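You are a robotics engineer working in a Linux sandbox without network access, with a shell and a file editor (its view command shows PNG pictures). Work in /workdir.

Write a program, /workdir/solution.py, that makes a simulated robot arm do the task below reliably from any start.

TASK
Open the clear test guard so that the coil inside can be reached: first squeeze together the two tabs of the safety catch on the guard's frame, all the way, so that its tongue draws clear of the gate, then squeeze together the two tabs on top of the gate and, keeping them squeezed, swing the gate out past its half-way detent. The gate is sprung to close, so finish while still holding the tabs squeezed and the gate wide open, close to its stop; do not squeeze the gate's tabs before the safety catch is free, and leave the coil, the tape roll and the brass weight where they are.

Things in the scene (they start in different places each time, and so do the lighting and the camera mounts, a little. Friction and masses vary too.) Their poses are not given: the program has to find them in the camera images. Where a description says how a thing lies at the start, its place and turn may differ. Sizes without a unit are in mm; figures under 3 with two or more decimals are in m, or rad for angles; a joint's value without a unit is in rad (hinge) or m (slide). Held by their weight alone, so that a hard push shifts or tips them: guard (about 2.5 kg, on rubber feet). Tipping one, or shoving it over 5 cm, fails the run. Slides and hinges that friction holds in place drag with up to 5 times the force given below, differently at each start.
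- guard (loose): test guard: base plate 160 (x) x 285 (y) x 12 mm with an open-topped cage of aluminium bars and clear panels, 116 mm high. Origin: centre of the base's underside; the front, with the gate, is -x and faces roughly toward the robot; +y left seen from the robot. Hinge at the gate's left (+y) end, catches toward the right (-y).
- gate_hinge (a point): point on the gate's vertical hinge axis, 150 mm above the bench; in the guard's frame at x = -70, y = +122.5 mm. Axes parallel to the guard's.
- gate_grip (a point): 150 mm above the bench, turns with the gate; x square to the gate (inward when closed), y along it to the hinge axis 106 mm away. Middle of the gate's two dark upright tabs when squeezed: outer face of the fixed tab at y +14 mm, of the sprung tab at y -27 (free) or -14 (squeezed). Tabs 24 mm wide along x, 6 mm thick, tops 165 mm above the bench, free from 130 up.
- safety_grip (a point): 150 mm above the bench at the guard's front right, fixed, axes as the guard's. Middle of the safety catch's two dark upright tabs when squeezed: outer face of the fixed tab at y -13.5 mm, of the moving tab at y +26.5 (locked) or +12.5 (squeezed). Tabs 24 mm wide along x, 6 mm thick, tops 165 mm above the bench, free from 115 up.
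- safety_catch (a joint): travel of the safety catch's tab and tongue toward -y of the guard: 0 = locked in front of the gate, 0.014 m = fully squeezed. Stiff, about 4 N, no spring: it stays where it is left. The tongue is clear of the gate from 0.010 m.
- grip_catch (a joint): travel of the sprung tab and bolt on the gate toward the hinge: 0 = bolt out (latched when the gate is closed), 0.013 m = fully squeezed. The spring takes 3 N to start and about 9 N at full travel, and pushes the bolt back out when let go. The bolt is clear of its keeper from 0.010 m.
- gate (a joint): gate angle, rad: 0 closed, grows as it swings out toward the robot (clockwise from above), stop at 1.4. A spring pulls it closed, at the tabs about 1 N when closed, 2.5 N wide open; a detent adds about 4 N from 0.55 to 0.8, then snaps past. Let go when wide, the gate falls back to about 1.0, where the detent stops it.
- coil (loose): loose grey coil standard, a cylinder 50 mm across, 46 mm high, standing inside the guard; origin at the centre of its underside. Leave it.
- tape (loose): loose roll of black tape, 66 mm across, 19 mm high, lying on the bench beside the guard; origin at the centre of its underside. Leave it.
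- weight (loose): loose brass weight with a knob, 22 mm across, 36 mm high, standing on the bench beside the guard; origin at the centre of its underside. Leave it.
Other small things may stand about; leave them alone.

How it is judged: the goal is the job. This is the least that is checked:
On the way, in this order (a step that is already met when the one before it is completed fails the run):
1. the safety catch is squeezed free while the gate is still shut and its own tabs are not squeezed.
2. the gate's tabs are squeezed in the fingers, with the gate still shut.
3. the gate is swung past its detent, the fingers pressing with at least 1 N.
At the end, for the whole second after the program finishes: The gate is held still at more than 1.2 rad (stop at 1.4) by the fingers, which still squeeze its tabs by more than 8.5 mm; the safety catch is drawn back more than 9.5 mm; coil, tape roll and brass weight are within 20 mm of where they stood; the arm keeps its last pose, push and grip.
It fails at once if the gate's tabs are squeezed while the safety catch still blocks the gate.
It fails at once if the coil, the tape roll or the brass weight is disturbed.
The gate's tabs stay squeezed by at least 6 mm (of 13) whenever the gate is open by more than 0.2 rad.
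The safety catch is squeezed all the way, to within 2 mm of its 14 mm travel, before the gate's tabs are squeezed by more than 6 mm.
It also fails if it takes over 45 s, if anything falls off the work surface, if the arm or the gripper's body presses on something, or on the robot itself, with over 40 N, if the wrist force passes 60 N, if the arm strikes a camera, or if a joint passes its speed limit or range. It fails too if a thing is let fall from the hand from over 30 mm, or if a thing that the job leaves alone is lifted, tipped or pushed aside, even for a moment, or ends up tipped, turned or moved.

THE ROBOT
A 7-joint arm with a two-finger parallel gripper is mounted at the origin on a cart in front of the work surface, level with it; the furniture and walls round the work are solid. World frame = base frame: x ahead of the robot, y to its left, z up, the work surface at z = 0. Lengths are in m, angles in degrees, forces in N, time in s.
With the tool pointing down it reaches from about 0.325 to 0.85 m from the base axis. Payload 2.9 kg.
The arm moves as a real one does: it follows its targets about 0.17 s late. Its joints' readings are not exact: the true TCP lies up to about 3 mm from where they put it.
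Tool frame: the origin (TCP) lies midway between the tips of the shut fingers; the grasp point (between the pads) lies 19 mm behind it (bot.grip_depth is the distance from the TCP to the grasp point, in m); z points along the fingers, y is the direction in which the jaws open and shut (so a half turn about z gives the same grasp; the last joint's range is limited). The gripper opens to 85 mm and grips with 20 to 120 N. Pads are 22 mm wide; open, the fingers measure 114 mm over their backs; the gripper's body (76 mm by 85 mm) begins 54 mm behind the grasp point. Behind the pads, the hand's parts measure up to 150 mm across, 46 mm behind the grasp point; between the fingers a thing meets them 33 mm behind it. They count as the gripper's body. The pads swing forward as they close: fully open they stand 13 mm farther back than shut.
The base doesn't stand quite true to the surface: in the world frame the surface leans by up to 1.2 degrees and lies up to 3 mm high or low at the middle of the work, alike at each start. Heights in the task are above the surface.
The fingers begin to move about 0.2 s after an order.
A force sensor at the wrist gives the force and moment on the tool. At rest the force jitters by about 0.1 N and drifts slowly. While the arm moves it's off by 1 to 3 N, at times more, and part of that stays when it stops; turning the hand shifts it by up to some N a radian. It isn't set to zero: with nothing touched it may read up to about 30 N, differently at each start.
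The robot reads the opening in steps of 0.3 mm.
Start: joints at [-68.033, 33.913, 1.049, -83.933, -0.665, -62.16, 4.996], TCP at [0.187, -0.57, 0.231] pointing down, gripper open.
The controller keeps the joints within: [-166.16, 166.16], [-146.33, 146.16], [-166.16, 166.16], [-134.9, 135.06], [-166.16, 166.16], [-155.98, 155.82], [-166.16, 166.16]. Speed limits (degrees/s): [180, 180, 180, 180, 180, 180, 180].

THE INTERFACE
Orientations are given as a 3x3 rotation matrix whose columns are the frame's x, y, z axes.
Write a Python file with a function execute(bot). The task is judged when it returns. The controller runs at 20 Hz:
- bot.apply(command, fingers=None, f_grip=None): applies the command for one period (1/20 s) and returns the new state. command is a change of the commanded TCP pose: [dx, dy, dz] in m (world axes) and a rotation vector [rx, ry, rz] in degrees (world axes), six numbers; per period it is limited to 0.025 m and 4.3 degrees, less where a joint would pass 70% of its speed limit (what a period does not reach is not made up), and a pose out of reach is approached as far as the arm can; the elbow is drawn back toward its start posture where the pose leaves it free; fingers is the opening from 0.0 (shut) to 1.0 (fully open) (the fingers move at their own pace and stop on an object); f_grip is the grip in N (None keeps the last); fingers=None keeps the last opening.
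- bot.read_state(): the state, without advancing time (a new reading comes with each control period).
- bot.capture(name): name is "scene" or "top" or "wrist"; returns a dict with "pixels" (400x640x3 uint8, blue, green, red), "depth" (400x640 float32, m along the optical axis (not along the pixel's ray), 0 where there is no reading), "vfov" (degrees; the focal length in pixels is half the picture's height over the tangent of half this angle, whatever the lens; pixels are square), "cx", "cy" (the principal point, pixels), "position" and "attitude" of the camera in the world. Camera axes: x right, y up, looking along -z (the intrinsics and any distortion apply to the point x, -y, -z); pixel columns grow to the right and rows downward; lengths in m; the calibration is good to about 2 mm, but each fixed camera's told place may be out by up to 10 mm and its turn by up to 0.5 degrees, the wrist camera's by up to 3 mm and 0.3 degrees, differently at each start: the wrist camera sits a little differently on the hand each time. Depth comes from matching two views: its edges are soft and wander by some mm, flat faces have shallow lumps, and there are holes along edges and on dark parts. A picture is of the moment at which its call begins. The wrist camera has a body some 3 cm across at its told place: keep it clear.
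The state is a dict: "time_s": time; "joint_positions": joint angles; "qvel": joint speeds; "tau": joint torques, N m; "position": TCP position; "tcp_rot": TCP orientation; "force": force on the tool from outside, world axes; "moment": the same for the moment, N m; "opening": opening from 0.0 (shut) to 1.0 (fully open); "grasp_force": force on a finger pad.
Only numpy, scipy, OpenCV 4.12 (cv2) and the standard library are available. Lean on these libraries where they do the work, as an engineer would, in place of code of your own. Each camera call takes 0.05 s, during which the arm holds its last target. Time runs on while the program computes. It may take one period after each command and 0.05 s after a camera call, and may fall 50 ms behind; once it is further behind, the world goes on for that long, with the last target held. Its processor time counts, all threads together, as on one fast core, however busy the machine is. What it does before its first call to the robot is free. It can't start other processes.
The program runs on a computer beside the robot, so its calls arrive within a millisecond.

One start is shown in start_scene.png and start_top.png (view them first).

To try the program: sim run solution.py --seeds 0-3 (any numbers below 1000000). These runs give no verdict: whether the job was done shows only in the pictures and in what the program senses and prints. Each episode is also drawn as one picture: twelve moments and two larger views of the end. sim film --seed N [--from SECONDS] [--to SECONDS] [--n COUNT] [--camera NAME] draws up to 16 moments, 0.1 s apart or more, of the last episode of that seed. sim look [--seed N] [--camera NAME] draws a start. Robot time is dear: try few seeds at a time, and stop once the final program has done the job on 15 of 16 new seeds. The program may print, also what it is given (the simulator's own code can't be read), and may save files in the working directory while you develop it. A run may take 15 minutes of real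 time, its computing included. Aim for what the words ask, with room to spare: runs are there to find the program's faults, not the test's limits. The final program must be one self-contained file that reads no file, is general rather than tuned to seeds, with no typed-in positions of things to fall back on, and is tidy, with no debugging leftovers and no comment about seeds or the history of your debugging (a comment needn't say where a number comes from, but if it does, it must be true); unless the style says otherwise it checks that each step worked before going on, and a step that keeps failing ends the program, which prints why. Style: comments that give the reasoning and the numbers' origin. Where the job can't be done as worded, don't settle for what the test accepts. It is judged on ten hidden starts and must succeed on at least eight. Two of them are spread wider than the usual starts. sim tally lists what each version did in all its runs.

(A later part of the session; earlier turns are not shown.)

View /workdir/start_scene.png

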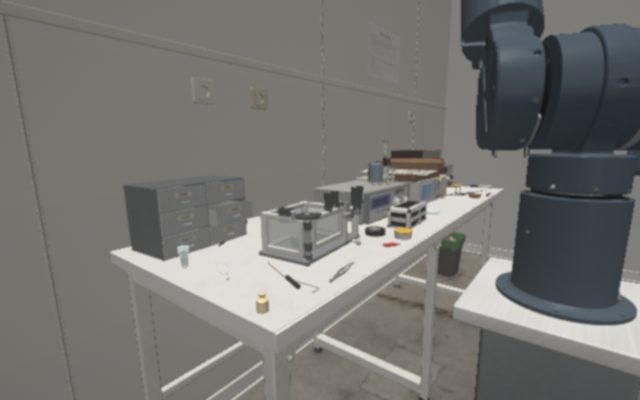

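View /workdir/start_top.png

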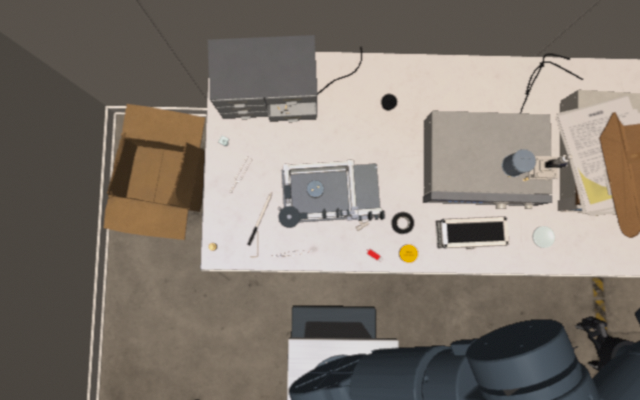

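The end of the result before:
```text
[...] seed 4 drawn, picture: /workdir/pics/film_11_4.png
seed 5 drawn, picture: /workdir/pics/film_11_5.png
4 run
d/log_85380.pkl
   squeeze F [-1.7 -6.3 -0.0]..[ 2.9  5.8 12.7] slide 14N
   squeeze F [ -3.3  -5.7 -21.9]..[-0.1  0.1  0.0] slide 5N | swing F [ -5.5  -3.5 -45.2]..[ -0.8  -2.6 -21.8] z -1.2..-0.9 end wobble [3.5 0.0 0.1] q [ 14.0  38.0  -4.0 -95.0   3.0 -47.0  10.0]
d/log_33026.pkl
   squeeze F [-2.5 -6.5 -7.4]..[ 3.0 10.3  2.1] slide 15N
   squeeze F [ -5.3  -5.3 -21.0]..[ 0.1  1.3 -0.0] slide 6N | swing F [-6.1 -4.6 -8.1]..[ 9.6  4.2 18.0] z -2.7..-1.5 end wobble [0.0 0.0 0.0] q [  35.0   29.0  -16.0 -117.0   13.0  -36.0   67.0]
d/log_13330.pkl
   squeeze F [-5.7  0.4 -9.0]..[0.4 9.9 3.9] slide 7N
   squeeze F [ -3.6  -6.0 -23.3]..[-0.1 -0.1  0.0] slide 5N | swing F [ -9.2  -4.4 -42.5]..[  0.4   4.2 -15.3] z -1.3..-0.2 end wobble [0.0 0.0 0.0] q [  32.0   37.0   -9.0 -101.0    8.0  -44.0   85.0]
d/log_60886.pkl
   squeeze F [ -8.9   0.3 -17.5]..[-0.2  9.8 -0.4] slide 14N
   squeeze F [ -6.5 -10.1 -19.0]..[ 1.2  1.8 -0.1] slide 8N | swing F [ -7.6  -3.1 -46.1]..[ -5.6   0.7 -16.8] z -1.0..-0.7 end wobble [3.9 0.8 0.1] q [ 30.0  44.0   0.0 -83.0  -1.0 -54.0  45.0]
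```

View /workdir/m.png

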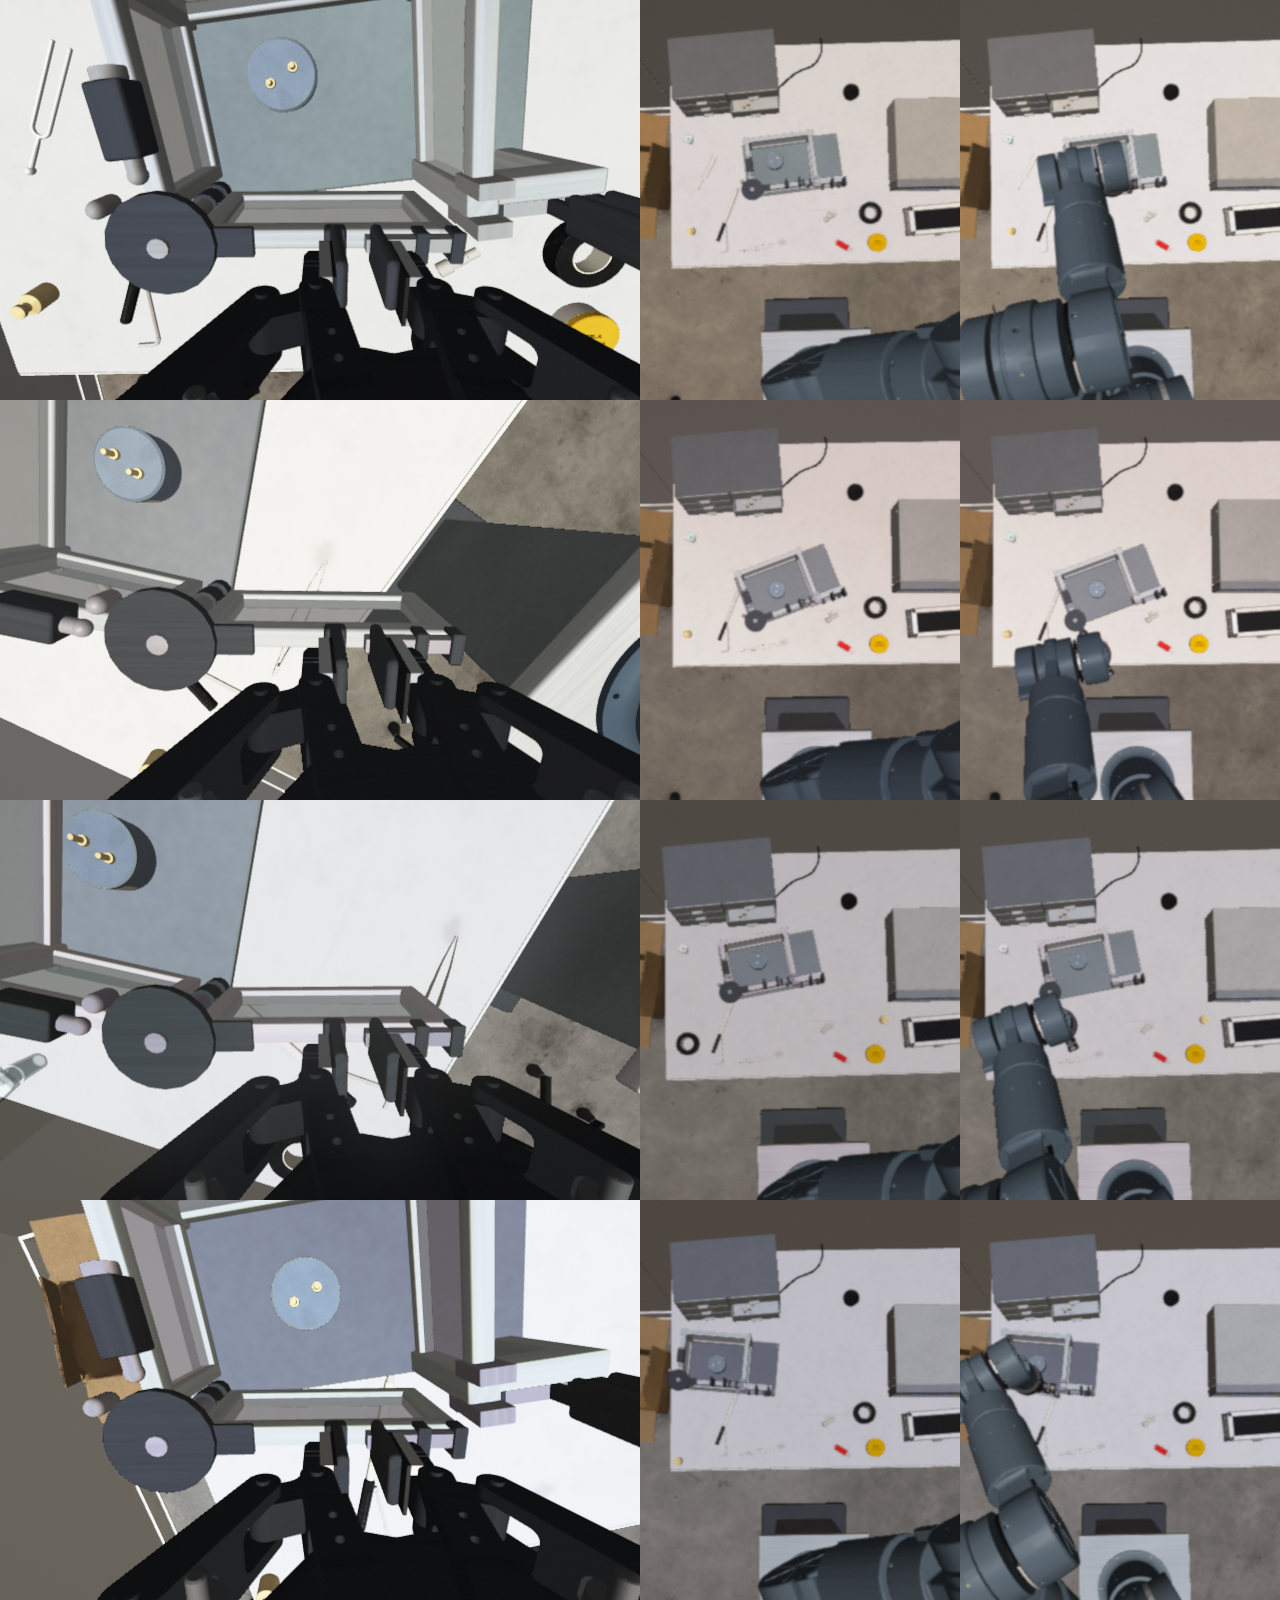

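```bash
cd /workdir; cat > tr2.py <<'E'
import pickle,sys,numpy as np
from scipy.spatial.transform import Rotation as Rot
np.set_printoptions(suppress=True,linewidth=220,precision=1,floatmode='fixed')
L,C=pickle.load(open(sys.argv[1],'rb'));t0,t1=map(float,sys.argv[2:4]);k=int(sys.argv[4])
cp=np.zeros(3);ref=None
for i,(c,fi,s) in enumerate(L):
    cp=cp+c[:3]
    if t0<=s['time_s']<=t1:
        if ref is None:ref=s;c0=cp
        if i%k:continue
        R=ref['tcp_rot'];Rs=s['tcp_rot']
        print('%.2f'%s['time_s'],'cmd',(cp-c0)@R*1e3,'pos',(s['position']-ref['position'])@R*1e3,'F',(s['force']-ref['force'])@Rs,'dq',(s['joint_positions']-ref['joint_positions'])*10,'tau',(s['tau']-ref['tau'])[[1,3,5]],'g %.1f'%(s['grasp_force']))
E
python3 tr2.py d/log_85380.pkl 20.2 27 3; echo; python3 tr2.py d/log_13330.pkl 20.8 32 3;echo; python3 tr2.py d/log_33026.pkl 23 34 4
```

```text
20.22 cmd [0.0 0.0 0.0] pos [0.0 0.0 0.0] F [0.0 0.0 0.0] dq [0.0 0.0 0.0 0.0 0.0 0.0 0.0] tau [0.0 0.0 0.0] g 0.0
20.37 cmd [-0.0 -0.3 -0.1] pos [ 0.1 -0.5 -0.1] F [-0.6 -3.2 -1.9] dq [ 0.1 -0.1  0.2  0.1  0.3 -0.0 -0.2] tau [-3.1  0.8 -0.1] g 1.7
20.52 cmd [-0.0 -1.1 -0.3] pos [ 0.1 -1.1 -0.1] F [-0.6 -4.3 -3.8] dq [ 0.3 -0.2  0.3  0.2  0.9 -0.0 -0.2] tau [-6.1  1.6 -0.4] g 2.2
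20.67 cmd [-0.0 -2.0 -0.4] pos [ 0.2 -1.6 -0.2] F [-0.6 -3.0 -5.7] dq [ 1.0 -0.3  0.2  0.2  1.0 -0.1 -0.1] tau [-7.4  2.2 -0.8] g 4.7
20.82 cmd [-0.0 -2.7 -0.6] pos [ 0.2 -2.2 -0.3] F [-0.8 -1.9 -7.6] dq [ 1.8 -0.3  0.0  0.3  0.9 -0.1  0.0] tau [-8.7  2.7 -1.1] g 4.7
20.97 cmd [-0.0 -3.3 -0.7] pos [ 0.3 -2.9 -0.4] F [-0.9 -1.1 -8.9] dq [ 2.5 -0.3 -0.0  0.3  0.8 -0.2  0.1] tau [-9.8  3.2 -1.5] g 4.9
21.12 cmd [-0.0 -3.9 -0.9] pos [ 0.3 -3.4 -0.5] F [ -1.1  -1.2 -10.1] dq [ 3.2 -0.4 -0.1  0.3  0.8 -0.2  0.5] tau [-11.0   3.7  -1.8] g 5.4
21.27 cmd [-0.0 -4.5 -1.0] pos [ 0.4 -4.0 -0.6] F [ -1.4  -1.0 -10.9] dq [ 3.8 -0.4 -0.1  0.4  0.7 -0.2  1.1] tau [-12.1   4.2  -2.2] g 5.8
21.42 cmd [-0.0 -5.1 -1.2] pos [ 0.4 -4.6 -0.6] F [ -1.3  -0.9 -11.8] dq [ 4.4 -0.4 -0.1  0.4  0.7 -0.2  1.8] tau [-13.2   4.6  -2.5] g 6.3
21.57 cmd [-0.0 -5.7 -1.3] pos [ 0.4 -5.2 -0.7] F [ -1.4  -2.6 -12.2] dq [ 5.3 -0.5 -0.5  0.4  0.9 -0.2  2.3] tau [-14.2   5.1  -2.8] g 7.7
21.72 cmd [-0.0 -6.4 -1.4] pos [ 0.4 -5.8 -0.8] F [ -1.7  -2.0 -14.0] dq [ 5.9 -0.5 -0.5  0.5  0.8 -0.3  2.7] tau [-15.1   5.5  -3.1] g 8.1
21.87 cmd [-0.0 -7.0 -1.6] pos [ 0.4 -6.4 -0.9] F [ -1.8  -1.6 -15.3] dq [ 6.6 -0.6 -0.6  0.5  0.8 -0.3  3.3] tau [-16.1   5.9  -3.4] g 8.5
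22.02 cmd [-0.0 -7.2 -1.6] pos [ 0.5 -6.9 -1.0] F [ -2.1  -1.3 -16.5] dq [ 7.3 -0.6 -0.6  0.5  0.7 -0.4  4.0] tau [-16.8   6.3  -3.6] g 8.9
22.17 cmd [-0.0 -7.3 -1.6] pos [ 0.5 -7.5 -1.1] F [ -2.6  -3.1 -18.4] dq [ 7.7 -0.7 -0.5  0.6  0.8 -0.4  4.2] tau [-16.7   6.5  -3.8] g 10.2
22.32 cmd [-0.0 -7.5 -1.6] pos [ 0.6 -7.8 -1.1] F [ -2.9  -4.4 -20.2] dq [ 7.9 -0.7 -0.5  0.6  0.8 -0.5  4.2] tau [-16.5   6.6  -3.8] g 27.2
22.47 cmd [-0.0 -7.7 -1.6] pos [ 0.6 -7.9 -1.2] F [ -3.1  -4.6 -21.6] dq [ 8.1 -0.8 -0.5  0.7  0.8 -0.5  4.4] tau [-16.3   6.7  -3.8] g 47.7
22.62 cmd [-0.0 -8.0 -1.6] pos [ 0.6 -8.0 -1.2] F [ -3.1  -3.5 -21.5] dq [ 8.3 -0.8 -0.6  0.7  0.7 -0.5  4.6] tau [-16.1   6.8  -3.8] g 47.8
22.77 cmd [-0.0 -8.1 -1.6] pos [ 0.6 -8.0 -1.2] F [ -3.1  -2.5 -21.4] dq [ 8.4 -0.8 -0.7  0.7  0.6 -0.5  4.8] tau [-15.9   6.9  -3.8] g 47.8
22.92 cmd [-0.0 -8.3 -1.6] pos [ 0.5 -8.0 -1.3] F [ -2.7  -4.1 -20.2] dq [ 8.7 -0.7 -1.0  0.7  0.7 -0.4  4.9] tau [-15.8   7.0  -3.8] g 47.9
23.07 cmd [-0.7 -7.9 -1.2] pos [ 0.5 -8.0 -1.3] F [ -2.6  -3.2 -19.8] dq [ 8.9 -0.7 -1.1  0.6  0.7 -0.4  5.1] tau [-15.3   4.6  -3.2] g 47.9
23.22 cmd [-1.4 -8.0 -1.3] pos [ 0.5 -8.0 -1.3] F [ -2.5  -4.7 -19.8] dq [ 8.9 -0.7 -1.2  0.6  0.8 -0.4  5.4] tau [-18.9   0.2  -2.1] g 48.4
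23.37 cmd [-2.8 -8.3 -1.3] pos [ 0.1 -8.0 -1.3] F [ -1.7  -3.5 -16.6] dq [ 9.9 -0.6 -2.7  0.6  2.2 -0.3  7.6] tau [-23.2  -5.1  -0.9] g 48.1
23.52 cmd [-4.7 -8.5 -1.3] pos [-1.1 -8.0 -1.3] F [ -1.8  -2.9 -17.7] dq [11.6 -0.6 -4.9 -0.0  3.8 -0.2 13.1] tau [-29.9  -6.7   0.9] g 48.4
23.67 cmd [-7.3 -8.7 -1.3] pos [-3.0 -8.1 -1.2] F [ -1.9  -3.2 -24.4] dq [14.0 -0.9 -8.2 -1.7  6.3  0.6 21.5] tau [-39.2  -8.7   1.0] g 48.7
23.82 cmd [-10.3  -9.1  -1.2] pos [-5.1 -8.1 -1.1] F [ -3.5  -3.4 -34.5] dq [ 17.2  -1.3 -12.3  -3.9   9.4   2.2  31.8] tau [-50.9 -10.4   1.6] g 49.2
23.97 cmd [-13.9  -9.7  -1.2] pos [-7.8 -8.3 -0.9] F [ -5.3  -3.6 -45.2] dq [ 21.1  -1.7 -17.3  -6.6  13.2   4.0  44.7] tau [-61.2 -12.8   2.0] g 49.6
24.12 cmd [-13.9  -9.7  -1.2] pos [-10.9  -8.6  -1.0] F [ -4.0  -3.0 -40.4] dq [ 24.9  -2.9 -21.9 -10.2  17.0   6.3  58.2] tau [-51.2 -10.1   1.6] g 49.0
24.27 cmd [-13.9  -9.7  -1.2] pos [-11.6  -8.7  -1.0] F [ -4.2  -2.8 -40.7] dq [ 25.6  -3.4 -22.7 -11.4  17.5   6.9  62.3] tau [-53.8 -11.1   1.7] g 48.8
24.42 cmd [-13.9  -9.7  -1.2] pos [-11.9  -8.7  -1.0] F [ -4.3  -2.9 -40.7] dq [ 25.6  -3.6 -22.6 -11.8  17.5   7.1  63.5] tau [-54.2 -11.2   1.7] g 49.0
24.57 cmd [-13.9  -9.7  -1.2] pos [-12.0  -8.7  -1.0] F [ -3.9  -3.2 -40.0] dq [ 25.6  -3.8 -22.6 -12.1  17.6   7.3  64.2] tau [-54.5 -11.2   1.6] g 49.1
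24.72 cmd [-13.9  -9.7  -1.2] pos [-12.1  -8.7  -1.0] F [ -3.7  -3.2 -39.2] dq [ 25.6  -3.9 -22.6 -12.3  17.6   7.5  64.7] tau [-54.9 -11.2   1.5] g 49.1
24.87 cmd [-13.9  -9.7  -1.2] pos [-12.2  -8.8  -1.0] F [ -3.6  -3.3 -38.5] dq [ 25.6  -4.0 -22.6 -12.6  17.6   7.6  65.3] tau [-55.2 -11.1   1.5] g 49.1

20.84 cmd [0.0 0.0 0.0] pos [0.0 0.0 0.0] F [0.0 0.0 0.0] dq [0.0 0.0 0.0 0.0 0.0 0.0 0.0] tau [0.0 0.0 0.0] g 0.0
20.99 cmd [-0.0 -0.3 -0.1] pos [ 0.1 -0.3 -0.0] F [-0.2 -1.3 -0.5] dq [ 0.1 -0.0  0.1  0.0  0.1 -0.0  0.0] tau [-4.0  0.6 -0.1] g 0.6
21.14 cmd [-0.0 -1.0 -0.3] pos [ 0.2 -0.8 -0.1] F [-1.0 -4.2 -3.0] dq [ 0.3 -0.2  0.3  0.1  0.3 -0.1  0.0] tau [-8.6  1.4 -0.4] g 2.1
21.29 cmd [-0.0 -1.8 -0.4] pos [ 0.2 -1.3 -0.3] F [-1.4 -5.0 -5.8] dq [ 0.5 -0.3  0.3  0.2  0.8 -0.1 -0.1] tau [-11.3   2.0  -0.7] g 5.7
21.44 cmd [-0.0 -2.6 -0.6] pos [ 0.3 -2.0 -0.4] F [-1.1 -2.8 -7.1] dq [ 1.4 -0.3  0.1  0.3  0.8 -0.1  0.1] tau [-12.5   2.5  -1.1] g 5.1
21.59 cmd [-0.0 -3.3 -0.7] pos [ 0.3 -2.6 -0.5] F [-1.3 -2.1 -8.8] dq [ 2.1 -0.4  0.0  0.4  0.7 -0.2  0.2] tau [-13.7   3.0  -1.4] g 5.2
21.74 cmd [-0.0 -3.9 -0.9] pos [ 0.4 -3.2 -0.6] F [ -1.3  -2.0 -10.2] dq [ 2.7 -0.4  0.0  0.4  0.7 -0.2  0.3] tau [-14.9   3.5  -1.8] g 5.6
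21.89 cmd [-0.0 -4.5 -1.0] pos [ 0.4 -3.8 -0.7] F [ -1.7  -1.8 -12.0] dq [ 3.3 -0.5 -0.0  0.5  0.6 -0.2  1.1] tau [-16.0   3.9  -2.1] g 6.1
22.04 cmd [-0.0 -5.1 -1.2] pos [ 0.5 -4.4 -0.8] F [ -1.7  -1.9 -13.4] dq [ 3.9 -0.5 -0.1  0.5  0.6 -0.3  1.6] tau [-17.1   4.3  -2.4] g 6.7
22.19 cmd [-0.0 -5.7 -1.3] pos [ 0.5 -4.9 -0.9] F [ -1.9  -1.7 -14.5] dq [ 4.5 -0.6 -0.1  0.5  0.6 -0.3  2.0] tau [-18.1   4.8  -2.7] g 7.2
22.34 cmd [-0.0 -6.3 -1.5] pos [ 0.5 -5.5 -1.0] F [ -2.0  -1.8 -15.4] dq [ 5.0 -0.6 -0.1  0.6  0.6 -0.3  2.5] tau [-19.2   5.2  -3.0] g 7.7
22.49 cmd [-0.0 -6.9 -1.6] pos [ 0.6 -6.1 -1.1] F [ -2.5  -1.8 -17.1] dq [ 5.6 -0.7 -0.1  0.6  0.5 -0.4  2.9] tau [-20.1   5.6  -3.3] g 8.2
22.64 cmd [-0.0 -7.1 -1.6] pos [ 0.6 -6.7 -1.1] F [ -2.7  -1.8 -18.2] dq [ 6.2 -0.7 -0.1  0.6  0.5 -0.4  3.4] tau [-20.8   5.9  -3.5] g 8.8
22.79 cmd [-0.0 -7.2 -1.6] pos [ 0.6 -7.3 -1.2] F [ -3.1  -3.3 -19.6] dq [ 6.6 -0.8 -0.0  0.7  0.6 -0.5  3.7] tau [-20.8   6.0  -3.6] g 10.1
22.94 cmd [-0.0 -7.3 -1.6] pos [ 0.7 -7.5 -1.3] F [ -3.2  -4.0 -21.1] dq [ 6.8 -0.9 -0.0  0.7  0.6 -0.5  3.8] tau [-20.7   6.1  -3.6] g 28.8
23.09 cmd [-0.0 -7.6 -1.6] pos [ 0.7 -7.7 -1.4] F [ -3.6  -4.5 -22.7] dq [ 7.0 -0.9 -0.0  0.8  0.5 -0.5  3.8] tau [-20.6   6.2  -3.6] g 47.7
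23.24 cmd [-0.0 -7.8 -1.6] pos [ 0.7 -7.7 -1.4] F [ -3.5  -3.6 -22.5] dq [ 7.1 -0.9 -0.1  0.8  0.5 -0.5  4.1] tau [-20.5   6.3  -3.6] g 47.7
23.39 cmd [-0.0 -7.9 -1.6] pos [ 0.7 -7.7 -1.4] F [ -3.4  -2.8 -22.4] dq [ 7.2 -0.9 -0.2  0.8  0.4 -0.5  4.2] tau [-20.4   6.3  -3.6] g 47.7
23.54 cmd [-0.0 -8.0 -1.6] pos [ 0.7 -7.7 -1.4] F [ -3.5  -2.4 -22.2] dq [ 7.3 -0.9 -0.2  0.7  0.3 -0.6  4.5] tau [-20.2   6.4  -3.6] g 47.7
23.69 cmd [-0.7 -7.3 -1.4] pos [ 0.7 -7.7 -1.4] F [ -3.3  -3.4 -21.8] dq [ 7.4 -0.9 -0.4  0.7  0.4 -0.5  4.5] tau [-21.2   4.0  -3.1] g 48.2
23.84 cmd [-1.4 -7.5 -1.4] pos [ 0.6 -7.6 -1.4] F [ -3.0  -6.1 -21.0] dq [ 7.6 -0.8 -0.7  0.7  0.7 -0.4  4.5] tau [-25.8  -0.6  -2.1] g 48.7
23.99 cmd [-2.8 -7.9 -1.4] pos [ 0.3 -7.7 -1.4] F [ -2.6  -4.3 -18.8] dq [ 8.3 -0.8 -1.9  0.7  1.9 -0.3  7.0] tau [-31.0  -6.5  -0.8] g 48.1
24.14 cmd [-4.7 -8.1 -1.4] pos [-0.9 -7.7 -1.4] F [ -1.2  -3.8 -20.1] dq [10.0 -0.9 -4.2 -0.1  3.4 -0.1 12.6] tau [-39.2  -7.3   1.2] g 48.1
24.29 cmd [-7.3 -8.5 -1.4] pos [-2.4 -7.7 -1.3] F [ -2.9  -3.9 -29.6] dq [12.4 -1.2 -7.5 -1.8  5.8  1.3 20.3] tau [-50.3  -9.6   0.6] g 48.5
24.44 cmd [-10.3  -8.9  -1.4] pos [-4.6 -7.8 -1.1] F [ -4.3  -4.4 -39.9] dq [ 15.5  -1.7 -11.7  -4.1   8.9   2.8  30.9] tau [-64.4 -12.0   1.4] g 48.8
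24.59 cmd [-13.9  -9.5  -1.4] pos [-7.6 -8.0 -1.1] F [ -4.6  -3.8 -39.2] dq [ 19.1  -2.8 -16.6  -7.7  12.9   5.1  44.8] tau [-56.2 -11.9   1.5] g 48.3
24.74 cmd [-18.0 -10.3  -1.4] pos [-11.2  -8.4  -1.1] F [ -4.3  -2.9 -38.6] dq [ 23.4  -4.3 -22.2 -12.2  17.6   7.9  61.4] tau [-57.1 -11.8   1.5] g 47.9
24.89 cmd [-22.4 -11.2  -1.3] pos [-15.3  -9.0  -1.1] F [ -4.8  -2.1 -38.7] dq [ 28.3  -6.0 -28.5 -17.1  22.8  11.1  80.3] tau [-57.0 -11.8   1.5] g 47.5
25.04 cmd [-27.3 -12.4  -1.3] pos [-19.7  -9.9  -1.1] F [ -4.7  -1.3 -38.1] dq [ 33.8  -7.8 -35.3 -22.7  28.6  14.5 101.7] tau [-56.8 -11.8   1.6] g 47.2
25.19 cmd [-32.5 -13.9  -1.3] pos [-24.6 -11.0  -1.1] F [ -4.8  -1.6 -38.1] dq [ 40.0  -9.7 -42.5 -28.7  34.8  18.2 125.2] tau [-56.4 -11.8   1.6] g 47.0
25.34 cmd [-37.9 -15.8  -1.3] pos [-29.8 -12.4  -1.0] F [ -4.9  -0.9 -37.4] dq [ 46.9 -11.7 -50.1 -35.0  41.4  22.0 150.9] tau [-56.1 -11.7   1.6] g 46.8
25.49 cmd [-43.4 -18.1  -1.3] pos [-35.2 -14.3  -1.0] F [ -5.5  -0.4 -37.5] dq [ 54.4 -13.8 -58.0 -41.6  48.3  26.0 178.7] tau [-55.7 -11.7   1.7] g 46.8
25.64 cmd [-49.0 -20.8  -1.2] pos [-40.7 -16.6  -1.0] F [ -5.1  -0.3 -37.1] dq [ 62.6 -15.8 -66.0 -48.2  55.3  29.9 208.2] tau [-55.3 -11.6   1.7] g 46.8
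25.79 cmd [-54.6 -24.0  -1.2] pos [-46.4 -19.2  -1.0] F [ -5.5   0.4 -37.3] dq [ 71.3 -17.7 -74.1 -54.9  62.5  33.8 239.4] tau [-54.9 -11.5   1.7] g 46.8
25.94 cmd [-60.1 -27.5  -1.2] pos [-52.0 -22.3  -1.0] F [ -5.1   0.9 -37.2] dq [ 80.5 -19.6 -82.2 -61.4  69.6  37.6 272.1] tau [-54.5 -11.4   1.8] g 46.8
26.09 cmd [-65.3 -31.5  -1.2] pos [-57.5 -25.8  -0.9] F [ -5.3   1.5 -37.2] dq [ 90.2 -21.3 -90.1 -67.7  76.7  41.2 305.9] tau [-54.1 -11.3   1.8] g 46.8
26.24 cmd [-70.4 -35.7  -1.2] pos [-62.3 -29.3  -0.9] F [ -3.5   1.6 -34.8] dq [100.0 -22.7 -97.9 -73.6  83.1  45.2 339.3] tau [-54.9 -11.6   1.0] g 47.3
26.39 cmd [-75.1 -40.1  -1.1] pos [-67.8 -33.7  -0.9] F [ -5.0   2.7 -35.9] dq [ 110.2  -24.1 -105.2  -79.2   89.9   48.0  375.2] tau [-53.9 -11.1   1.6] g 47.0
26.54 cmd [-79.6 -44.8  -1.1] pos [-72.7 -38.3  -0.8] F [ -5.0   2.6 -35.6] dq [ 120.4  -25.3 -112.1  -84.3   96.4   50.7  411.2] tau [-53.4 -10.9   1.7] g 47.0
26.69 cmd [-83.6 -49.5  -1.1] pos [-77.3 -43.1  -0.8] F [ -5.1   2.7 -36.7] dq [ 130.5  -26.3 -118.4  -88.9  102.4   53.1  447.1] tau [-53.0 -10.7   1.8] g 47.1
26.84 cmd [-87.3 -54.3  -1.1] pos [-81.6 -48.1  -0.7] F [ -6.0   3.4 -35.9] dq [ 140.4  -27.1 -124.2  -93.0  108.0   55.3  482.6] tau [-52.8 -10.5   1.9] g 47.0
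26.99 cmd [-90.5 -59.1  -1.1] pos [-85.3 -53.1  -0.6] F [ -6.7   3.7 -35.3] dq [ 149.9  -27.7 -129.4  -96.5  113.0   57.2  517.5] tau [-52.8 -10.4   1.9] g 47.0
27.14 cmd [-93.4 -63.7  -1.1] pos [-88.5 -57.8  -0.6] F [ -6.0   3.7 -33.4] dq [ 158.9  -28.2 -133.9  -99.5  117.2   59.1  550.7] tau [-53.1 -10.4   1.6] g 47.1
27.29 cmd [-95.9 -68.1  -1.1] pos [-91.3 -62.5  -0.5] F [ -5.4   3.7 -32.9] dq [ 167.2  -28.5 -137.7 -102.0  120.8   60.7  582.6] tau [-53.7 -10.4   1.4] g 47.2
27.44 cmd [-98.0 -72.2  -1.1] pos [-93.7 -67.0  -0.4] F [ -5.0   4.0 -31.5] dq [ 174.7  -28.8 -140.7 -104.1  123.8   62.0  613.1] tau [-53.9 -10.4   1.2] g 47.2
27.59 cmd [-99.7 -76.0  -1.1] pos [-95.8 -71.3  -0.3] F [ -4.8   3.9 -31.1] dq [ 181.4  -29.1 -143.0 -105.9  126.0   63.2  641.6] tau [-54.3 -10.5   1.0] g 47.3
27.74 cmd [-101.2  -79.4   -1.1] pos [-97.4 -75.2  -0.3] F [ -4.3   3.6 -30.3] dq [ 187.1  -29.5 -144.4 -107.4  127.5   64.2  667.8] tau [-54.7 -10.6   0.9] g 47.3
27.89 cmd [-102.3  -82.3   -1.1] pos [-98.8 -78.7  -0.2] F [ -4.4   3.2 -29.5] dq [ 191.8  -30.0 -145.1 -108.8  128.2   65.2  691.5] tau [-55.0 -10.6   0.6] g 47.4
28.04 cmd [-103.2  -84.8   -1.1] pos [-99.8 -81.7  -0.2] F [ -4.4   2.9 -27.6] dq [ 195.4  -30.5 -145.1 -110.0  128.3   66.1  712.1] tau [-55.5 -10.8   0.4] g 47.5
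28.19 cmd [-103.8  -86.6   -1.1] pos [-100.6  -84.0   -0.2] F [ -5.8   1.2 -24.8] dq [ 198.0  -31.2 -144.9 -111.2  128.4   67.1  729.1] tau [-56.7 -11.0   0.1] g 48.1
28.34 cmd [-104.1  -88.0   -1.1] pos [-101.1  -85.7   -0.3] F [ -7.5  -1.1 -21.0] dq [ 199.6  -31.9 -144.6 -112.3  128.6   68.3  742.3] tau [-58.4 -11.3  -0.4] g 49.2
28.49 cmd [-104.2  -88.7   -1.1] pos [-101.5  -87.0   -0.3] F [ -8.8  -1.9 -19.4] dq [ 199.9  -32.9 -143.4 -113.5  128.7   69.2  752.7] tau [-59.8 -11.6  -0.6] g 49.9
28.64 cmd [-104.3  -88.8   -1.1] pos [-101.9  -88.6   -0.2] F [ -6.4  -1.5 -19.3] dq [ 199.8  -34.2 -140.5 -114.9  126.4   70.0  761.7] tau [-59.3 -11.4  -0.7] g 49.1
28.79 cmd [-104.3  -88.8   -1.1] pos [-102.2  -89.7   -0.2] F [ -2.3  -2.2 -16.6] dq [ 199.6  -35.6 -137.4 -116.6  122.5   71.1  768.6] tau [-60.1 -10.9  -1.0] g 48.6
28.94 cmd [-104.2  -88.8   -1.1] pos [-102.3  -90.2   -0.2] F [  0.3  -2.2 -15.4] dq [ 198.6  -37.1 -134.0 -118.3  118.7   72.1  773.5] tau [-60.7 -10.4  -1.3] g 48.5
29.09 cmd [-104.2  -88.9   -1.1] pos [-102.3  -90.2   -0.2] F [  0.3  -2.2 -15.4] dq [ 196.3  -38.5 -130.4 -119.8  115.3   72.8  776.4] tau [-60.4 -10.5  -1.2] g 48.4
29.24 cmd [-104.1  -88.9   -1.1] pos [-102.3  -90.3   -0.2] F [  0.4  -2.1 -15.5] dq [ 194.1  -39.9 -126.9 -121.2  112.0   73.4  779.1] tau [-60.2 -10.5  -1.2] g 48.4
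29.39 cmd [-104.1  -88.9   -1.1] pos [-102.3  -90.3   -0.2] F [  0.2  -2.1 -15.7] dq [ 192.0  -41.3 -123.6 -122.5  109.0   74.0  781.7] tau [-60.0 -10.5  -1.2] g 48.4
29.54 cmd [-104.1  -88.9   -1.1] pos [-102.3  -90.3   -0.2] F [  0.1  -2.1 -15.6] dq [ 189.9  -42.5 -120.4 -123.8  106.1   74.6  784.1] tau [-59.9 -10.5  -1.2] g 48.4
29.69 cmd [-104.1  -88.9   -1.1] pos [-102.3  -90.3   -0.2] F [  0.2  -2.1 -15.7] dq [ 188.0  -43.7 -117.4 -125.1  103.4   75.1  786.4] tau [-59.7 -10.5  -1.2] g 48.4
29.89 cmd [-104.1  -88.9   -1.1] pos [-102.3  -90.3   -0.2] F [  0.2  -2.1 -15.5] dq [ 186.0  -45.0 -114.2 -126.4  100.5   75.7  788.8] tau [-60.0 -10.6  -1.2] g 48.5
30.04 cmd [-104.1  -88.9   -1.1] pos [-102.3  -90.3   -0.2] F [  0.1  -2.1 -15.7] dq [ 184.4  -45.9 -111.9 -127.4   98.3   76.2  790.7] tau [-59.7 -10.6  -1.2] g 48.4
30.19 cmd [-104.1  -88.9   -1.1] pos [-102.3  -90.3   -0.2] F [  0.2  -2.1 -15.7] dq [ 182.8  -46.9 -109.3 -128.4   96.1   76.6  792.6] tau [-59.4 -10.5  -1.2] g 48.4
30.34 cmd [-104.1  -88.9   -1.1] pos [-102.3  -90.3   -0.2] F [  0.1  -2.1 -15.5] dq [ 181.3  -47.9 -106.9 -129.4   93.9   77.1  794.4] tau [-59.3 -10.5  -1.2] g 48.4
30.49 cmd [-104.1  -88.9   -1.1] pos [-102.3  -90.3   -0.2] F [  0.1  -2.3 -15.5] dq [ 179.8  -48.8 -104.6 -130.4   91.8   77.5  796.2] tau [-59.2 -10.5  -1.2] g 48.4
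30.64 cmd [-104.1  -88.9   -1.1] pos [-102.3  -90.3   -0.2] F [ -0.0  -2.3 -15.4] dq [ 178.4  -49.6 -102.5 -131.3   89.9   77.9  797.8] tau [-59.1 -10.5  -1.2] g 48.4

23.18 cmd [0.0 0.0 0.0] pos [ 0.1 -0.7  0.1] F [-0.3 -0.0  0.1] dq [ 0.4  0.0 -0.0  0.0  0.9 -0.0 -0.1] tau [-0.9 -0.0 -0.7] g 0.0
23.38 cmd [ 0.0 -0.7 -0.2] pos [ 0.1 -0.7  0.1] F [ 0.0  0.0 -0.1] dq [ 0.4  0.0 -0.0  0.1  0.9  0.0 -0.1] tau [-3.8 -0.0 -1.8] g 0.0
23.57 cmd [ 0.0 -1.5 -0.4] pos [ 0.3 -1.2 -0.1] F [-0.2 -1.1 -1.6] dq [ 1.3 -0.1 -0.4  0.1  1.0 -0.1 -0.0] tau [-9.7 -0.9 -3.1] g 3.7
23.77 cmd [ 0.0 -2.3 -0.6] pos [ 0.4 -2.0 -0.3] F [-0.9 -2.1 -4.4] dq [ 2.5 -0.2 -0.7  0.1  1.0 -0.2  0.1] tau [-17.5  -2.4  -4.5] g 4.9
23.98 cmd [ 0.0 -3.3 -0.8] pos [ 0.5 -2.7 -0.4] F [-2.0 -3.0 -7.5] dq [ 3.6 -0.2 -0.9  0.2  1.0 -0.4  1.0] tau [-21.1  -3.3  -4.7] g 6.0
24.18 cmd [ 0.0 -4.2 -1.0] pos [ 0.6 -3.5 -0.5] F [-2.6 -3.1 -9.6] dq [ 4.8 -0.3 -1.2  0.2  1.0 -0.5  1.8] tau [-24.7  -4.4  -4.9] g 6.8
24.38 cmd [ 0.0 -5.2 -1.2] pos [ 0.7 -4.3 -0.7] F [ -3.3  -3.1 -11.5] dq [ 6.1 -0.4 -1.5  0.2  0.9 -0.6  2.7] tau [-28.2  -5.5  -5.1] g 7.5
24.57 cmd [ 0.0 -6.2 -1.4] pos [ 0.6 -5.1 -0.8] F [ -2.2  -2.2 -11.5] dq [ 7.3 -0.4 -1.8  0.3  0.9 -1.3  3.9] tau [-31.6  -6.7  -3.4] g 7.8
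24.77 cmd [ 0.0 -7.1 -1.6] pos [ 0.6 -5.9 -0.9] F [ -2.8  -2.1 -13.1] dq [ 8.5 -0.4 -2.1  0.3  0.9 -1.4  4.7] tau [-34.7  -7.7  -3.7] g 8.5
24.98 cmd [ 0.0 -7.4 -1.6] pos [ 0.7 -6.6 -1.0] F [ -3.4  -3.0 -14.8] dq [ 9.5 -0.5 -2.3  0.3  0.9 -1.5  5.4] tau [-36.7  -8.4  -3.8] g 9.6
25.18 cmd [ 0.0 -7.7 -1.6] pos [ 0.8 -7.2 -1.1] F [ -4.3  -5.3 -18.2] dq [10.1 -0.6 -2.3  0.4  1.0 -1.7  5.5] tau [-36.7  -8.6  -3.8] g 20.2
25.38 cmd [ 0.0 -8.1 -1.6] pos [ 0.9 -7.5 -1.2] F [ -5.0  -5.1 -20.7] dq [10.5 -0.7 -2.3  0.4  0.8 -1.8  5.7] tau [-37.2  -9.1  -3.7] g 46.3
25.57 cmd [ 0.0 -8.5 -1.6] pos [ 0.9 -7.5 -1.2] F [ -5.4  -3.1 -20.5] dq [10.9 -0.7 -2.5  0.4  0.6 -1.8  6.1] tau [-37.6  -9.7  -3.6] g 47.9
25.77 cmd [ 0.0 -8.7 -1.6] pos [ 0.9 -7.5 -1.3] F [ -4.6  -3.7 -18.9] dq [11.3 -0.6 -2.9  0.4  0.7 -1.7  6.4] tau [-37.8 -10.0  -3.5] g 48.0
25.98 cmd [ 2.6 -7.1 -2.5] pos [ 0.9 -7.6 -1.3] F [ -4.5  -2.8 -17.9] dq [11.5 -0.6 -3.1  0.4  0.7 -1.6  6.5] tau [-28.2  -0.5  -5.1] g 48.1
26.18 cmd [ 1.4 -7.2 -2.7] pos [ 0.7 -7.6 -1.5] F [-3.7 -0.6 -2.9] dq [11.4 -0.0 -3.0  2.0  0.7 -4.3  7.5] tau [-26.4   0.7  -3.6] g 49.0
26.38 cmd [-0.8 -7.2 -2.7] pos [ 0.2 -7.6 -1.5] F [-4.1 -1.0 -2.0] dq [11.5 -0.0 -4.2  1.9  3.1 -4.4 12.3] tau [-46.3  -4.8  -2.7] g 50.1
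26.57 cmd [-4.0 -7.5 -2.6] pos [-1.2 -7.6 -1.9] F [-4.1 -2.2 11.1] dq [12.7 -0.5 -7.3  1.3  7.0 -4.5 23.2] tau [-46.1 -19.1   0.2] g 50.0
26.77 cmd [-8.3 -7.9 -1.7] pos [-4.2 -7.6 -2.6] F [ 2.3  0.8 17.9] dq [ 16.6  -1.5 -13.1  -1.0  11.1  -3.6  40.6] tau [-50.5 -30.4   8.3] g 50.2
26.98 cmd [-13.5  -8.6  -0.7] pos [-10.0  -8.0  -1.9] F [-0.3  1.2 14.6] dq [ 21.7  -3.3 -20.3  -8.4  16.6   1.7  57.8] tau [-46.6 -29.3   9.1] g 50.0
27.18 cmd [-19.5  -9.7  -0.1] pos [-14.9  -8.6  -1.6] F [-2.3  1.5  3.6] dq [ 27.8  -4.7 -28.5 -14.7  23.3   6.8  80.0] tau [-42.2 -31.2   9.9] g 50.6
27.38 cmd [-26.1 -11.4  -0.1] pos [-20.7  -9.6  -1.5] F [-3.9  1.7 -7.7] dq [ 35.0  -6.4 -37.8 -21.5  30.8  11.6 106.9] tau [-37.2 -32.5  10.4] g 51.2
27.57 cmd [-33.3 -13.6  -0.2] pos [-27.5 -11.2  -1.5] F [-3.5  2.9 -6.8] dq [ 43.4  -8.3 -47.9 -28.9  39.1  15.8 137.9] tau [-35.8 -32.9  10.6] g 50.8
27.77 cmd [-40.8 -16.5  -0.3] pos [-34.8 -13.5  -1.6] F [-3.7  3.9 -6.8] dq [ 53.0 -10.5 -58.5 -37.0  48.0  20.1 172.5] tau [-35.5 -32.9  10.6] g 50.5
27.98 cmd [-48.5 -20.0  -0.3] pos [-42.4 -16.6  -1.6] F [-2.6  3.9 -5.4] dq [ 63.7 -12.7 -69.6 -45.6  57.4  24.6 210.1] tau [-34.9 -32.9  10.6] g 50.3
28.18 cmd [-56.2 -24.4  -0.3] pos [-50.0 -20.3  -1.6] F [-2.1  3.7 -5.1] dq [ 75.7 -14.9 -80.8 -54.4  67.1  29.2 250.6] tau [-34.1 -33.0  10.6] g 50.2
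28.38 cmd [-63.6 -29.4  -0.4] pos [-57.6 -24.9  -1.6] F [-2.2  3.9 -5.4] dq [ 88.7 -17.1 -91.9 -63.3  76.8  33.7 293.4] tau [-33.3 -33.0  10.6] g 50.2
28.57 cmd [-70.5 -35.1  -0.4] pos [-64.4 -29.8  -1.7] F [ 0.2  3.8 -2.8] dq [ 102.7  -19.1 -102.8  -71.8   86.0   38.5  337.0] tau [-33.2 -33.5  10.1] g 49.9
28.77 cmd [-76.9 -41.2  -0.4] pos [-71.6 -35.8  -1.7] F [-0.4  3.7 -4.2] dq [ 117.4  -20.9 -113.1  -80.0   95.4   42.1  383.5] tau [-31.9 -33.2  10.4] g 49.9
28.98 cmd [-82.6 -47.6  -0.4] pos [-77.9 -42.2  -1.7] F [-0.7  4.0 -4.2] dq [ 132.5  -22.6 -122.7  -87.6  104.1   45.5  430.3] tau [-31.0 -33.2  10.5] g 49.9
29.18 cmd [-87.5 -54.2  -0.5] pos [-83.5 -48.9  -1.7] F [-0.9  3.5 -3.8] dq [ 147.5  -24.0 -131.4  -94.4  112.2   48.5  476.9] tau [-30.3 -33.2  10.6] g 49.9
29.38 cmd [-91.7 -60.6  -0.5] pos [-88.0 -55.5  -1.7] F [ 0.8  2.9 -3.1] dq [ 162.1  -25.1 -138.9 -100.2  119.1   51.4  521.8] tau [-29.7 -33.5  10.3] g 50.1
29.57 cmd [-95.0 -66.8  -0.5] pos [-91.8 -61.8  -1.8] F [ 1.1  2.3 -2.1] dq [ 175.7  -26.0 -145.2 -105.1  124.7   53.8  564.8] tau [-29.8 -33.7  10.1] g 50.2
29.77 cmd [-97.6 -72.5  -0.5] pos [-94.9 -67.8  -1.8] F [ 1.9  2.0 -1.4] dq [ 188.0  -26.8 -150.1 -109.2  129.3   55.7  605.4] tau [-29.5 -33.8  10.0] g 50.1
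29.98 cmd [-99.5 -77.5  -0.5] pos [-97.3 -73.4  -1.8] F [ 2.6  2.2 -1.6] dq [ 198.6  -27.7 -153.6 -112.5  132.4   57.2  642.4] tau [-29.5 -33.9   9.9] g 50.1
30.18 cmd [-100.9  -81.6   -0.5] pos [-99.1 -78.1  -1.7] F [ 3.2  2.2 -7.0] dq [ 207.2  -28.4 -155.5 -115.4  134.0   58.8  674.3] tau [-27.6 -34.8   9.8] g 50.1
30.38 cmd [-101.9  -84.8   -0.7] pos [-100.4  -82.0   -1.6] F [ 3.5  1.8 -7.2] dq [ 213.5  -29.5 -155.9 -117.8  134.3   60.0  702.0] tau [-26.9 -35.3   9.8] g 50.2
30.57 cmd [-102.5  -87.0   -0.7] pos [-101.2  -84.9   -1.7] F [ 2.3 -0.8 -2.0] dq [ 217.5  -30.9 -155.7 -120.0  134.4   61.4  723.4] tau [-27.2 -35.8   9.3] g 51.2
30.77 cmd [-102.6  -88.2   -0.7] pos [-102.0  -86.9   -1.6] F [-0.2 -3.6 -2.1] dq [ 218.8  -32.5 -154.2 -122.2  134.3   62.8  738.9] tau [-28.0 -37.0   8.7] g 51.4
30.98 cmd [-102.4  -88.4   -0.7] pos [-102.4  -88.3   -1.5] F [ 4.7 -1.0 -6.7] dq [ 218.6  -34.6 -149.0 -124.5  127.1   63.7  751.6] tau [-26.1 -37.0   8.7] g 50.0
31.18 cmd [-102.4  -88.4   -0.7] pos [-102.4  -89.5   -1.6] F [ 9.2 -0.2 -4.9] dq [ 218.0  -36.9 -144.6 -126.7  121.8   65.1  759.9] tau [-25.9 -36.4   8.4] g 50.4
31.38 cmd [-102.4  -88.4   -0.7] pos [-102.4  -89.5   -1.6] F [ 9.4 -0.4 -4.7] dq [ 214.8  -39.2 -139.8 -128.7  116.9   66.2  764.4] tau [-25.9 -36.5   8.4] g 50.4
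31.57 cmd [-102.4  -88.4   -0.7] pos [-102.4  -89.5   -1.6] F [ 9.5 -0.5 -4.4] dq [ 211.7  -41.4 -135.1 -130.6  112.4   67.3  768.6] tau [-25.7 -36.5   8.4] g 50.4
31.77 cmd [-102.4  -88.4   -0.7] pos [-102.4  -89.5   -1.6] F [ 9.4 -0.5 -4.3] dq [ 208.7  -43.4 -130.8 -132.4  108.2   68.2  772.5] tau [-25.5 -36.5   8.4] g 50.5
31.98 cmd [-102.4  -88.4   -0.7] pos [-102.4  -89.5   -1.6] F [ 9.4 -0.7 -4.0] dq [ 205.9  -45.2 -126.7 -134.0  104.3   69.1  776.2] tau [-25.4 -36.5   8.4] g 50.5
32.23 cmd [-102.4  -88.4   -0.7] pos [-102.4  -89.6   -1.6] F [ 9.3 -0.6 -4.1] dq [ 203.1  -47.1 -122.7 -135.6  100.5   70.0  779.8] tau [-25.9 -36.6   8.4] g 50.4
32.42 cmd [-102.4  -88.4   -0.7] pos [-102.4  -89.6   -1.6] F [ 9.4 -0.7 -3.8] dq [ 200.8  -48.6 -119.3 -137.0   97.3   70.7  782.8] tau [-25.0 -36.5   8.4] g 50.5
32.62 cmd [-102.4  -88.4   -0.7] pos [-102.4  -89.6   -1.6] F [ 9.4 -0.7 -3.6] dq [ 198.5  -50.1 -116.0 -138.4   94.1   71.4  785.7] tau [-24.9 -36.5   8.3] g 50.5
32.83 cmd [-102.4  -88.4   -0.7] pos [-102.4  -89.6   -1.6] F [ 9.4 -0.7 -3.4] dq [ 196.3  -51.5 -112.9 -139.7   91.2   72.0  788.4] tau [-24.8 -36.5   8.3] g 50.5
33.02 cmd [-102.4  -88.4   -0.7] pos [-102.4  -89.6   -1.6] F [ 9.2 -0.9 -3.4] dq [ 194.3  -52.7 -110.0 -140.8   88.5   72.6  791.0] tau [-24.7 -36.5   8.3] g 50.6
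```

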